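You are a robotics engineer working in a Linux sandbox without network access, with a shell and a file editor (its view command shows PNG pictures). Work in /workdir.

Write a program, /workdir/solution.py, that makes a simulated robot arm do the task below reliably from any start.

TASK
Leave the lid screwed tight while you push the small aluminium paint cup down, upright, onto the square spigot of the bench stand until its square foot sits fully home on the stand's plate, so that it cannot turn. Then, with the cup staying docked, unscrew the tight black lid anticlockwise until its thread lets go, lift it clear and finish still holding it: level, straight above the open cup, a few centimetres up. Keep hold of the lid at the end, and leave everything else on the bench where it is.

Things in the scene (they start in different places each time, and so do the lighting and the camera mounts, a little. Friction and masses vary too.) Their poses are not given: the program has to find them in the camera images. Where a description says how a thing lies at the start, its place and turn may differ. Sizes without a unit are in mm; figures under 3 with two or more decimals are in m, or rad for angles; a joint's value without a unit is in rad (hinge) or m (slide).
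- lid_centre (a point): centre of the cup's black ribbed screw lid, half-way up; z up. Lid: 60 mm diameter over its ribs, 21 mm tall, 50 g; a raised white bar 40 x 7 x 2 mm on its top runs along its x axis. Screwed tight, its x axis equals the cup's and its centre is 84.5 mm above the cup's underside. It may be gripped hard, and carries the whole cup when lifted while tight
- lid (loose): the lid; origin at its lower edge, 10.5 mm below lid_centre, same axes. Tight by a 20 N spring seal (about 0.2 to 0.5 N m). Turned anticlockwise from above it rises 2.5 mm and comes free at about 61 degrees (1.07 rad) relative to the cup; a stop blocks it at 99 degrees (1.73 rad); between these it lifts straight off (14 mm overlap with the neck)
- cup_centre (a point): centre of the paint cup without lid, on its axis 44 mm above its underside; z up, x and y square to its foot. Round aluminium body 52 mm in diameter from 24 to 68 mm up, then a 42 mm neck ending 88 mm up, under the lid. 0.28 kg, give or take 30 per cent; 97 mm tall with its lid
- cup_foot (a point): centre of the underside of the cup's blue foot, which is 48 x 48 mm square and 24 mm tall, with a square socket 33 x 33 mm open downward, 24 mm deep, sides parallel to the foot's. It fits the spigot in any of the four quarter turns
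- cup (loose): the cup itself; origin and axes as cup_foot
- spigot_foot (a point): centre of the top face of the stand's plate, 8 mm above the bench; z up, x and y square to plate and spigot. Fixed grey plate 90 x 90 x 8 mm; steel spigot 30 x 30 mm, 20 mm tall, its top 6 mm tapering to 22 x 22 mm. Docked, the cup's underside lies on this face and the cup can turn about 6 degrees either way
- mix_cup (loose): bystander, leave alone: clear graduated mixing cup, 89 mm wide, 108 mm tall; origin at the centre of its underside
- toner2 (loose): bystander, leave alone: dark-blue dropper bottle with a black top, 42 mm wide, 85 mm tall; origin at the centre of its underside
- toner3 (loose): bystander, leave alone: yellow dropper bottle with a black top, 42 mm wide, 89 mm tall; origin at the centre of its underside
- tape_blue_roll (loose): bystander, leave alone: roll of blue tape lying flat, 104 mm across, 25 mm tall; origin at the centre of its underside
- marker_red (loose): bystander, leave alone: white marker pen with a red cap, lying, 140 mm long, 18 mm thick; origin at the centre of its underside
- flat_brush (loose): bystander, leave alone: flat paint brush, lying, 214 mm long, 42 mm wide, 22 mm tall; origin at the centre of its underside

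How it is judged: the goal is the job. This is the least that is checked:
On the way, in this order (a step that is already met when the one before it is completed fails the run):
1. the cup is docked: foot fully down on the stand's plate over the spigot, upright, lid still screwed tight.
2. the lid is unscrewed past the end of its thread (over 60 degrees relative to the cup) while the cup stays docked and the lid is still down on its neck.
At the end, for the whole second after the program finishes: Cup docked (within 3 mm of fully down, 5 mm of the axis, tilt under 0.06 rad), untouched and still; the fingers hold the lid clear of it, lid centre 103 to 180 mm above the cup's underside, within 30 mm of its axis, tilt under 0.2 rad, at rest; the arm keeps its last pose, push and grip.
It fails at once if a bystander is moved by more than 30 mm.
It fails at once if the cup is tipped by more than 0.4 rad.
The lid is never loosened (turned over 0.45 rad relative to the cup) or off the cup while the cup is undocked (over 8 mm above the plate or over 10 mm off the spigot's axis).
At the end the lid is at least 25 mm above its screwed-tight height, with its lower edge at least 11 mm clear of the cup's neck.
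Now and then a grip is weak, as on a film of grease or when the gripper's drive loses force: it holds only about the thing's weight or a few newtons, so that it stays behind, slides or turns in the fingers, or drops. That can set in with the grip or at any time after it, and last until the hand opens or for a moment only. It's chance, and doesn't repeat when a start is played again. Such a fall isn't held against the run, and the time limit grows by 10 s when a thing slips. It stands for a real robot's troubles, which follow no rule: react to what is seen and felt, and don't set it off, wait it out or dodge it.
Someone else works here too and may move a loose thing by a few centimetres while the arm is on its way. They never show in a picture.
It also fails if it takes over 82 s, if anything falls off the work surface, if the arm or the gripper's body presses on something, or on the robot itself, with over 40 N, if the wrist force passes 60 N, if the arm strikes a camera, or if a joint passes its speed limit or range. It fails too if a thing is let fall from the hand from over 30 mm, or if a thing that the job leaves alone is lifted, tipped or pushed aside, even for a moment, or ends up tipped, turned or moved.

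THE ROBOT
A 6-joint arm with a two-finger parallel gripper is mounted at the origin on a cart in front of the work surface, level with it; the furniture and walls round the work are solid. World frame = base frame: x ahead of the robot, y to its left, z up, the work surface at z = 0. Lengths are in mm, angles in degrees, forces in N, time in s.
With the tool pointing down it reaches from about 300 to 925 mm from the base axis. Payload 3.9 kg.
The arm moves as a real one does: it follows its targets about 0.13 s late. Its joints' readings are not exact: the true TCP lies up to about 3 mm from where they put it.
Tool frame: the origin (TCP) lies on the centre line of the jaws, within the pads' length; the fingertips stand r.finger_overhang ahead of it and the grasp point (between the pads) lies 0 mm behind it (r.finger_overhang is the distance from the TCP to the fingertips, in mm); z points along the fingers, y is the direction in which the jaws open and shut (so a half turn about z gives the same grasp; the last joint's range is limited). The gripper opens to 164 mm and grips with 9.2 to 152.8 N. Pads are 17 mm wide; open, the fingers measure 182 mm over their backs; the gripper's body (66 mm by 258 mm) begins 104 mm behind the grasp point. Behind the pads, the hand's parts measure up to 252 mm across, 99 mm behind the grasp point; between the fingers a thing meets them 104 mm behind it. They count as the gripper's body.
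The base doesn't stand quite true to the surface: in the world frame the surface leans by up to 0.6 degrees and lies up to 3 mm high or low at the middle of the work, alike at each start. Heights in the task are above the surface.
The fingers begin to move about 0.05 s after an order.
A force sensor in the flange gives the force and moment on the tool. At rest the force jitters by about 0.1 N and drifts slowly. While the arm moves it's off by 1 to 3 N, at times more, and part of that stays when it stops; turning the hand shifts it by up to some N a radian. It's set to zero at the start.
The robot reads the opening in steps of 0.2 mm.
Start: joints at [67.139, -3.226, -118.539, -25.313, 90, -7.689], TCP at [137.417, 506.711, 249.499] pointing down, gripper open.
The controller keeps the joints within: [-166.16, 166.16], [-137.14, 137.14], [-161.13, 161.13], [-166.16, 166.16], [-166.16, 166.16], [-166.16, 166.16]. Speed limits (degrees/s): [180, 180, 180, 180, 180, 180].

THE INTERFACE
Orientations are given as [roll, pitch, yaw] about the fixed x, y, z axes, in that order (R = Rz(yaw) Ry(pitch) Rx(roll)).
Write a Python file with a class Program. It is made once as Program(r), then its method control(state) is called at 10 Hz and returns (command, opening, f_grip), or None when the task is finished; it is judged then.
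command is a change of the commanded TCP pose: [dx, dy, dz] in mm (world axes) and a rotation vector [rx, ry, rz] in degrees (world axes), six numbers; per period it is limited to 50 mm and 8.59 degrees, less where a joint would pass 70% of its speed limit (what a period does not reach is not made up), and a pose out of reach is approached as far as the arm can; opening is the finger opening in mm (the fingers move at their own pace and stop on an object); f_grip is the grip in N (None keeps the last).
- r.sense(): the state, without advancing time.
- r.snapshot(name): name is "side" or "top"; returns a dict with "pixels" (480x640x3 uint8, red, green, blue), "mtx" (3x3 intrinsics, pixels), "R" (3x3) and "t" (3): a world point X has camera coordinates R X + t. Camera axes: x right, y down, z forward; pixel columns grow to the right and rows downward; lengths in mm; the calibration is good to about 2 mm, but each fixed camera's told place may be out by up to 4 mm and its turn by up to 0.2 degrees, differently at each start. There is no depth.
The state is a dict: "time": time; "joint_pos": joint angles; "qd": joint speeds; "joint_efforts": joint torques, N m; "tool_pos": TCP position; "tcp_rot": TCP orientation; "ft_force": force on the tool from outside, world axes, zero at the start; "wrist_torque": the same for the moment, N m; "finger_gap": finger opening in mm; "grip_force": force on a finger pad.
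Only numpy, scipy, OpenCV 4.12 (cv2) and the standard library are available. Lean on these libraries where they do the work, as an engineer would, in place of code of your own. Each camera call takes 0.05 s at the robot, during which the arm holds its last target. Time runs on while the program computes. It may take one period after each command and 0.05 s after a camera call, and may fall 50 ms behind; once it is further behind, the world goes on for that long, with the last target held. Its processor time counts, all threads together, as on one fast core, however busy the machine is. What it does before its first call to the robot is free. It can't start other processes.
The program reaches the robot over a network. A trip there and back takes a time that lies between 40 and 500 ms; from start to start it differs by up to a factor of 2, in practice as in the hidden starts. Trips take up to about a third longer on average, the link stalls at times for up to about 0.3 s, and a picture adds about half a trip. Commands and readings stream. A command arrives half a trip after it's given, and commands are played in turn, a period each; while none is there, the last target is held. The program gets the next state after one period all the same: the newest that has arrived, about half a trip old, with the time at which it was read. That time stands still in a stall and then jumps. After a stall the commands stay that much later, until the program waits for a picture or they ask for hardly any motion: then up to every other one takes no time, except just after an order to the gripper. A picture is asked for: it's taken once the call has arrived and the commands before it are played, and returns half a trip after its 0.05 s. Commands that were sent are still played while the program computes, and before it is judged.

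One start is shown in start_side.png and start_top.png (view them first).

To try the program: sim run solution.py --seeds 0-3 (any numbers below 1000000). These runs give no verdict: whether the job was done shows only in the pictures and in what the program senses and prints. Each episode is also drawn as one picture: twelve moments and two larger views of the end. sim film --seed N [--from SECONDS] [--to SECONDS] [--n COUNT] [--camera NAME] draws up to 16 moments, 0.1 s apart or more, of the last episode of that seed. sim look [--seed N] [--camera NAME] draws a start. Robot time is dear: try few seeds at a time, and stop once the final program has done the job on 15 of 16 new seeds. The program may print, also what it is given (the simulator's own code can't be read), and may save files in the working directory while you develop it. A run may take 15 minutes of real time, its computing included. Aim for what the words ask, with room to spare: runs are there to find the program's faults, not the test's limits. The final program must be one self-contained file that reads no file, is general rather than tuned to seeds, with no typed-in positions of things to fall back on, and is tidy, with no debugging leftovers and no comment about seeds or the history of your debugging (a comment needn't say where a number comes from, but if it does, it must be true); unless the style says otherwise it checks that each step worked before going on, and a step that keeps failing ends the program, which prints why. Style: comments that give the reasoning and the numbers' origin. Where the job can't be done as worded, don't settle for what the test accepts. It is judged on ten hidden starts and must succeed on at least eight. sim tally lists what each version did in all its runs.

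View /workdir/start_side.png

View /workdir/start_top.png

```bash
cd /workdir; ls -la; sim --help; sim run --help; sim look --help; sim film --help; python -V; nproc
```

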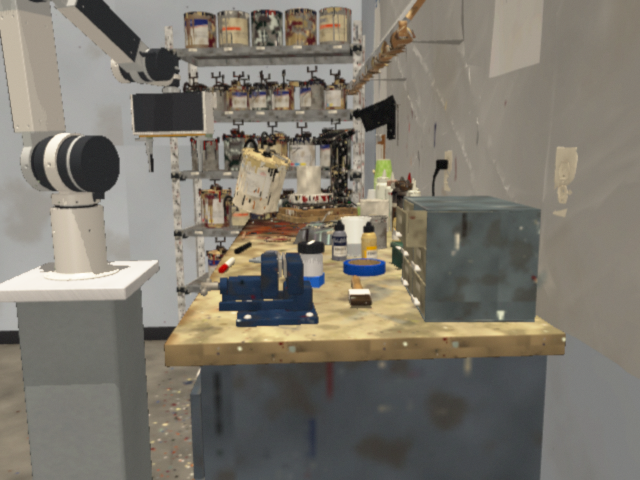

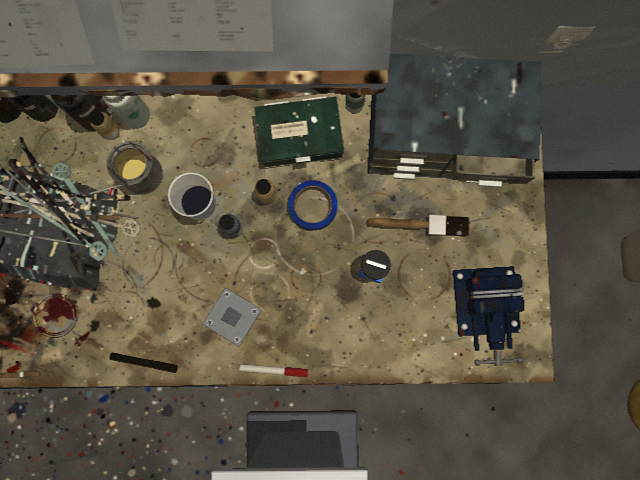

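```text
total 936
drwxr-xr-x  3 agent agent   4096 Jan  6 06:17 .
drwxr-xr-x 23 root  root    4096 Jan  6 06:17 ..
drwxr-xr-x  2 agent agent   4096 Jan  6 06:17 pics
-rw-r--r--  1 agent agent 413081 Jan  1  1970 start_side.png
-rw-r--r--  1 agent agent 528466 Jan  1  1970 start_top.png
usage: sim [-h] {run,look,film,tally} ...

positional arguments:
  {run,look,film,tally}

options:
  -h, --help            show this help message and exit
usage: sim run [-h] [--seeds SEEDS] [--film] program

positional arguments:
  program

options:
  -h, --help     show this help message and exit
  --seeds SEEDS
  --film
usage: sim look [-h] [--seed SEED] [--camera CAMERA]

options:
  -h, --help       show this help message and exit
  --seed SEED
  --camera CAMERA
usage: sim film [-h] [--seed SEED] [--from START] [--to STOP] [--n N]
                [--camera CAMERA]

options:
  -h, --help       show this help message and exit
  --seed SEED
  --from START
  --to STOP
  --n N
  --camera CAMERA
Python 3.13.15
4
```

```bash
cd /workdir; for s in 0 1 2; do sim look --seed $s; done; sim look --seed 3 --camera top; ls -la pics; sim tally; python -c "import cv2,scipy,numpy;print(cv2.__version__,scipy.__version__,numpy.__version__)"; python -c "import matplotlib"
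```

```text
picture: /workdir/pics/look_1.png
picture: /workdir/pics/look_2.png
picture: /workdir/pics/look_3.png
picture: /workdir/pics/look_4.png
total 1764
drwxr-xr-x 2 agent agent   4096 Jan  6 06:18 .
drwxr-xr-x 3 agent agent   4096 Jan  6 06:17 ..
-rw-r--r-- 1 agent agent 411421 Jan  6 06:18 look_1.png
-rw-r--r-- 1 agent agent 417386 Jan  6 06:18 look_2.png
-rw-r--r-- 1 agent agent 418509 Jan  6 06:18 look_3.png
-rw-r--r-- 1 agent agent 540855 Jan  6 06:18 look_4.png
no runs yet
4.12.0 1.16.1 2.3.5
Traceback (most recent call last):
  File "<string>", line 1, in <module>
    import matplotlib
ModuleNotFoundError: No module named 'matplotlib'
```

```bash
cd /workdir; mkdir -p data; cat > grab.py <<'E'
import numpy as np, pickle, time, os
class Program:
    def __init__(s, r):
        s.r=r
        st=r.sense(); print(st, r.finger_overhang, [a for a in dir(r) if not a.startswith('_')])
        d={n:r.snapshot(n) for n in ('top','side')}
        print(r.sense()['time'])
        for n in d: print(n, d[n]['mtx'], d[n]['R'], -np.array(d[n]['R']).T@d[n]['t'], list(d[n]))
        k=len([f for f in os.listdir('/workdir/data') if f.startswith('s')])
        pickle.dump(d,open('/workdir/data/s%d.pkl'%k,'wb'))
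    def control(s, st): return None
E
sim run grab.py --seeds 0-0; ls data
```

```text
seed 0: ran (2.4 s)
  peaks (forces smoothed over 0.04 s; joint_speed as a share of its limit): {'wrist_N': 0.03, 'joint_speed': 0.0}
  printed:
    {'time': 0.0, 'joint_pos': array([  67.13757161,   -3.20840529, -118.57299242,  -25.28848627,
             90.00023993,   -7.69335207]), 'qd': array([ 0.05467389, -0.02468507, -0.09980612, -0.05970414, -0.06476129,
            0.00912941]), 'joint_efforts': array([ 2.82235340e-02, -2.63591426e+01,  2.96032650e+01, -7.86059869e+00,
           -1.55061213e-02,  2.10578076e-02]), 'tool_pos': array([137.27630691, 506.34012395, 248.92505968]), 'tcp_rot': array([-1.79989575e+02,  7.53837400e-02,  7.48309304e+01]), 'ft_force': array([0., 0., 0.]), 'wrist_torque': array([-5.33934054e-05, -7.51262272e-04,  4.54446361e-04]), 'grip_force': 0.0, 'finger_gap': 164.052} 11.0 ['PlanningError', 'finger_overhang', 'sense', 'snapshot']
    0.9417
    top [[667.24539021   0.         323.01941262]
     [  0.         667.24539021 245.37646292]
     [  0.           0.           1.        ]] [[ 0.00407553 -0.99994808  0.00933915]
     [-0.99222506 -0.00520542 -0.12434761]
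     [ 0.12438977 -0.00875975 -0.99219477]] [ 443.44217987  -31.87791468 1383.2680077 ] ['pixels', 'mtx', 'R', 't']
    side [[554.10889081   0.         330.25465724]
     [  0.         554.10889081 240.88683181]
     [  0.           0.           1.        ]] [[ 0.99801875 -0.0590712  -0.0216602 ]
     [-0.03018817 -0.14753688 -0.98859574]
     [ 0.05520186  0.98729097 -0.14902783]] [  518.65747373 -1361.33178105   279.54766532] ['pixels', 'mtx', 'R', 't']
1 run
s0.pkl
```

```bash
cd /workdir; sim run grab.py --seeds 1-11 | grep -E "seed|^    [0-9]"; cat > mont.py <<'E'
import pickle,cv2,numpy as np
def proj(c,X):
    p=(np.array(X,float)@c['R'].T+c['t'])@c['mtx'].T; return p[...,:2]/p[...,2:]
T=[];S=[]
for i in range(12):
    d=pickle.load(open(f'data/s{i}.pkl','rb'))
    T.append(cv2.resize(d['top']['pixels'][150:400,140:480,::-1],None,fx=1.5,fy=1.5,interpolation=cv2.INTER_CUBIC))
    S.append(cv2.resize(d['side']['pixels'][190:330,220:420,::-1],None,fx=2.5,fy=2.5,interpolation=cv2.INTER_CUBIC))
for n,L in(('T',T),('S',S)):
    cv2.imwrite(f'm{n}.png',np.vstack([np.hstack(L[i:i+3]) for i in range(0,12,3)]))
E
python mont.py
```

View /workdir/mT.png

View /workdir/mS.png

```text
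seed 1: ran (2.48 s)
    0.9917
seed 2: ran (2.02 s)
    0.625
seed 3: ran (2.03 s)
    0.6333
seed 4: ran (2.33 s)
    0.8583
seed 5: ran (2.13 s)
    0.7
seed 6: ran (2.32 s)
    0.85
seed 7: ran (2.2 s)
    0.775
seed 8: ran (2.19 s)
    0.7583
seed 9: ran (2.48 s)
    0.9917
seed 10: ran (2.02 s)
    0.625
seed 11: ran (2.56 s)
    1.075
```

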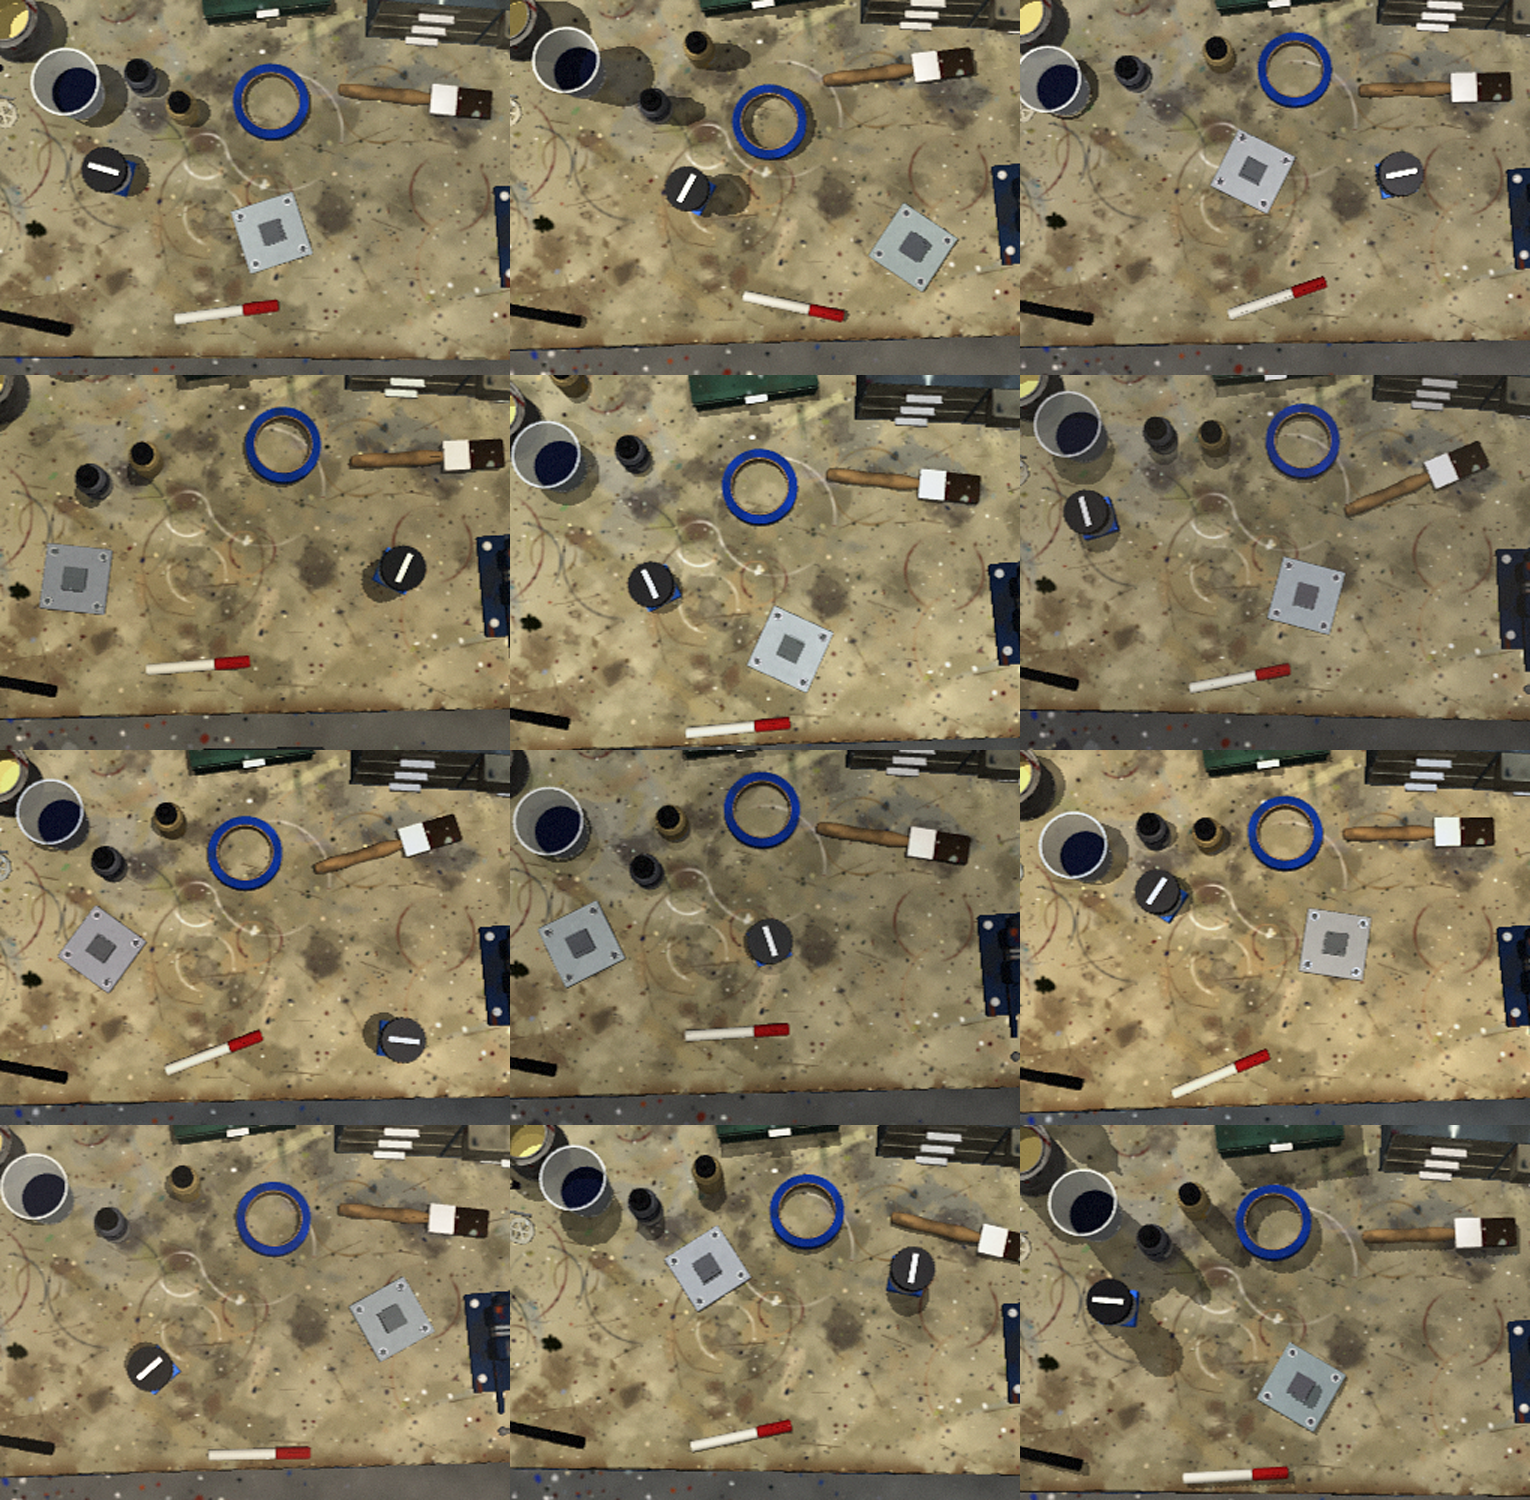

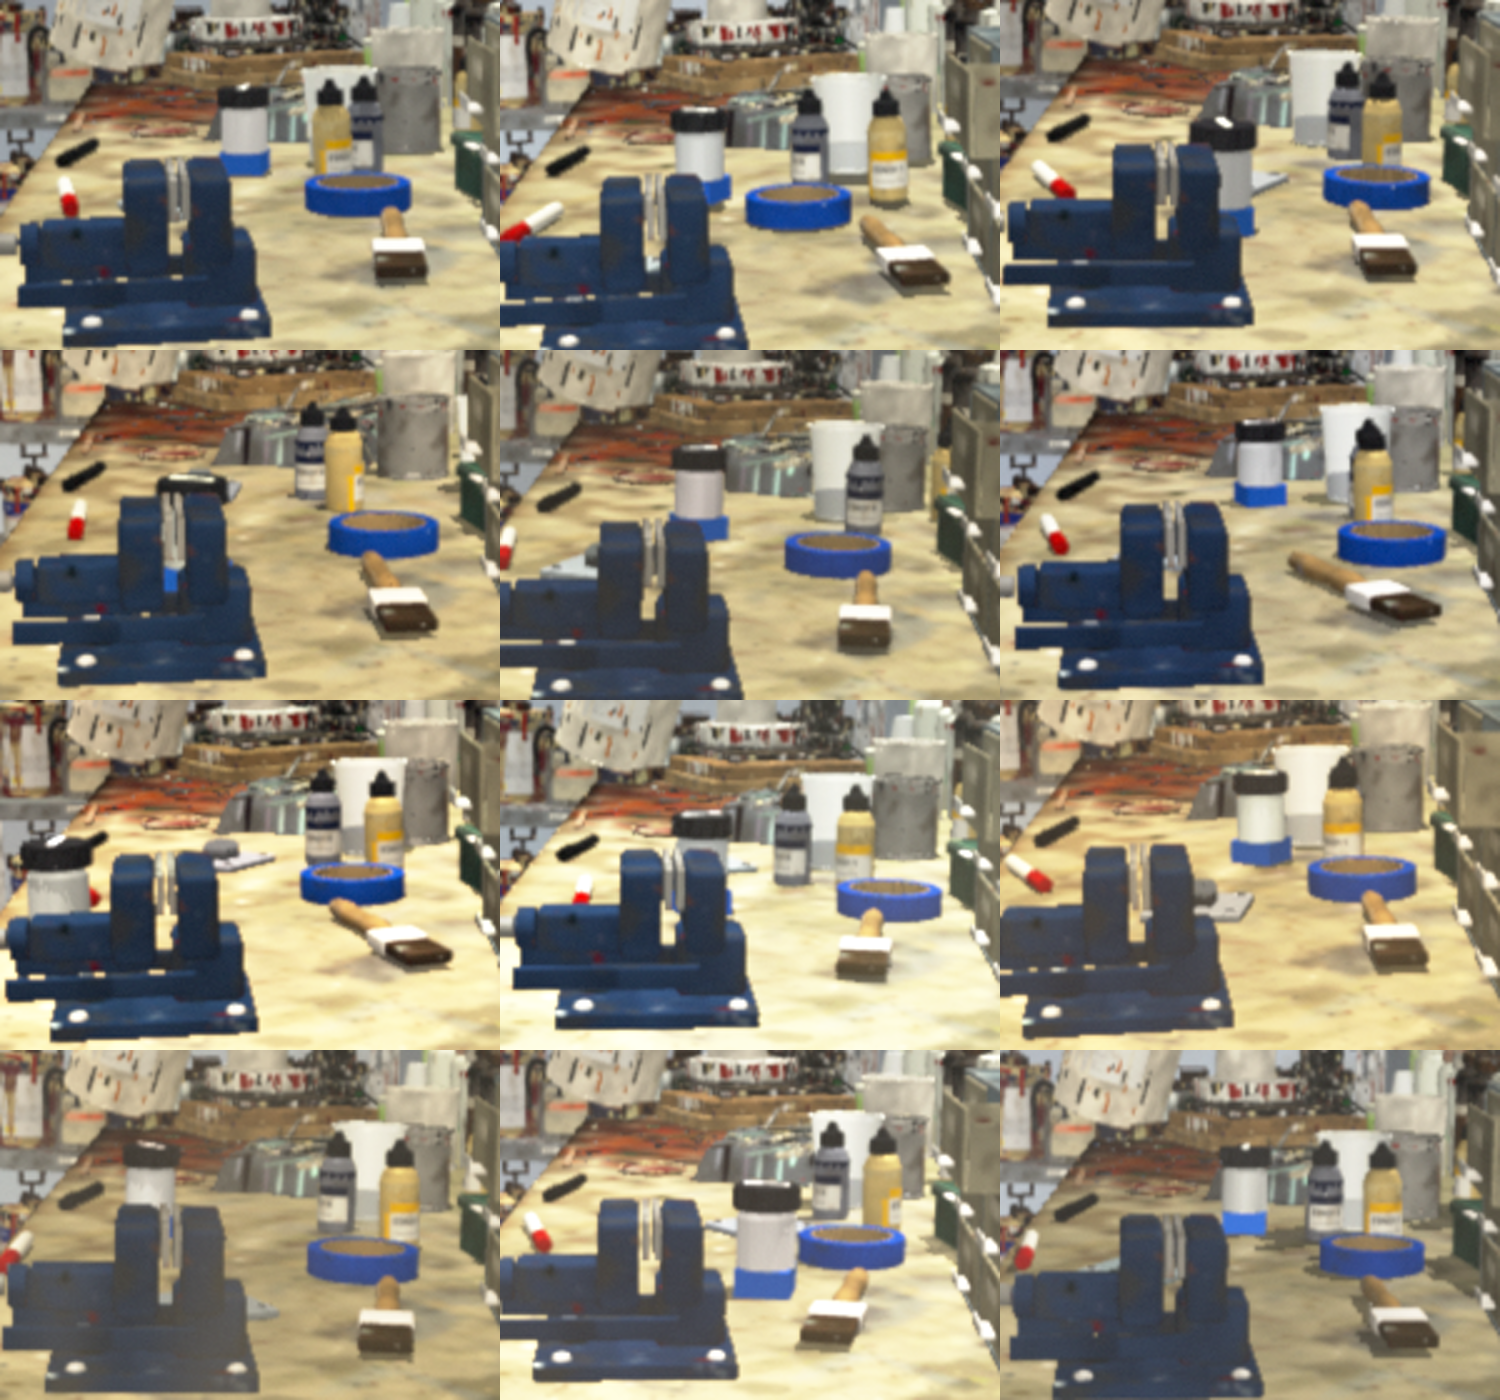

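```bash
cd /workdir; cat > rect.py <<'E'
import pickle,cv2,numpy as np
def rect(c,z,x0,x1,y0,y1,s):
    H=c['mtx']@np.column_stack([c['R'][:,0],c['R'][:,1],c['R'][:,2]*z+c['t']])
    A=np.array([[0,-s,x1],[-s,0,y1],[0,0,1.]])
    return cv2.warpPerspective(c['pixels'][...,::-1],H@A,(int((y1-y0)/s),int((x1-x0)/s)),flags=cv2.INTER_CUBIC|cv2.WARP_INVERSE_MAP)
if __name__=='__main__':
    d=pickle.load(open('data/s10.pkl','rb'))
    im=rect(d['top'],0,200,1000,-600,600,1)
    for x in range(200,1000,100): cv2.line(im,(0,1000-x),(1200,1000-x),(0,255,0),1);cv2.putText(im,str(x),(0,1000-x),0,.5,(0,255,255))
    for y in range(-600,600,100): cv2.line(im,(600-y,0),(600-y,800),(0,255,0),1);cv2.putText(im,str(y),(600-y,15),0,.5,(0,255,255))
    z=[]
    for i,(u,v) in ((0,(322,305)),(0,(210,263)),(11,(328,325)),(11,(200,268))):
        z.append(cv2.resize(pickle.load(open(f'data/s{i}.pkl','rb'))['top']['pixels'][v-37:v+38,u-37:u+38,::-1],None,fx=4,fy=4,interpolation=0))
    cv2.imwrite('r.png',np.vstack([im,np.hstack(z)]))
    for i in range(12):
        d=pickle.load(open(f'data/s{i}.pkl','rb'));c=d['top'];print((-c['R'].T@c['t']).round(),c['mtx'][0,0],(-d['side']['R'].T@d['side']['t']).round())
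E
python rect.py
```

View /workdir/r.png

```text
[ 443.  -32. 1383.] 667.2453902117929 [  519. -1361.   280.]
[ 430.  -50. 1407.] 667.2453902117929 [  541. -1362.   297.]
[ 446.  -50. 1402.] 667.2453902117929 [  518. -1366.   294.]
[ 446.  -43. 1380.] 667.2453902117929 [  536. -1356.   302.]
[ 447.  -45. 1378.] 667.2453902117929 [  525. -1354.   303.]
[ 430.  -63. 1407.] 667.2453902117929 [  522. -1368.   302.]
[ 421.  -44. 1407.] 667.2453902117929 [  548. -1366.   287.]
[ 448.  -33. 1377.] 667.2453902117929 [  521. -1382.   273.]
[ 420.  -37. 1397.] 667.2453902117929 [  548. -1352.   295.]
[ 434.  -47. 1410.] 667.2453902117929 [  533. -1343.   278.]
[ 418.  -50. 1403.] 667.2453902117929 [  538. -1382.   287.]
[ 423.  -46. 1378.] 667.2453902117929 [  523. -1364.   282.]
```

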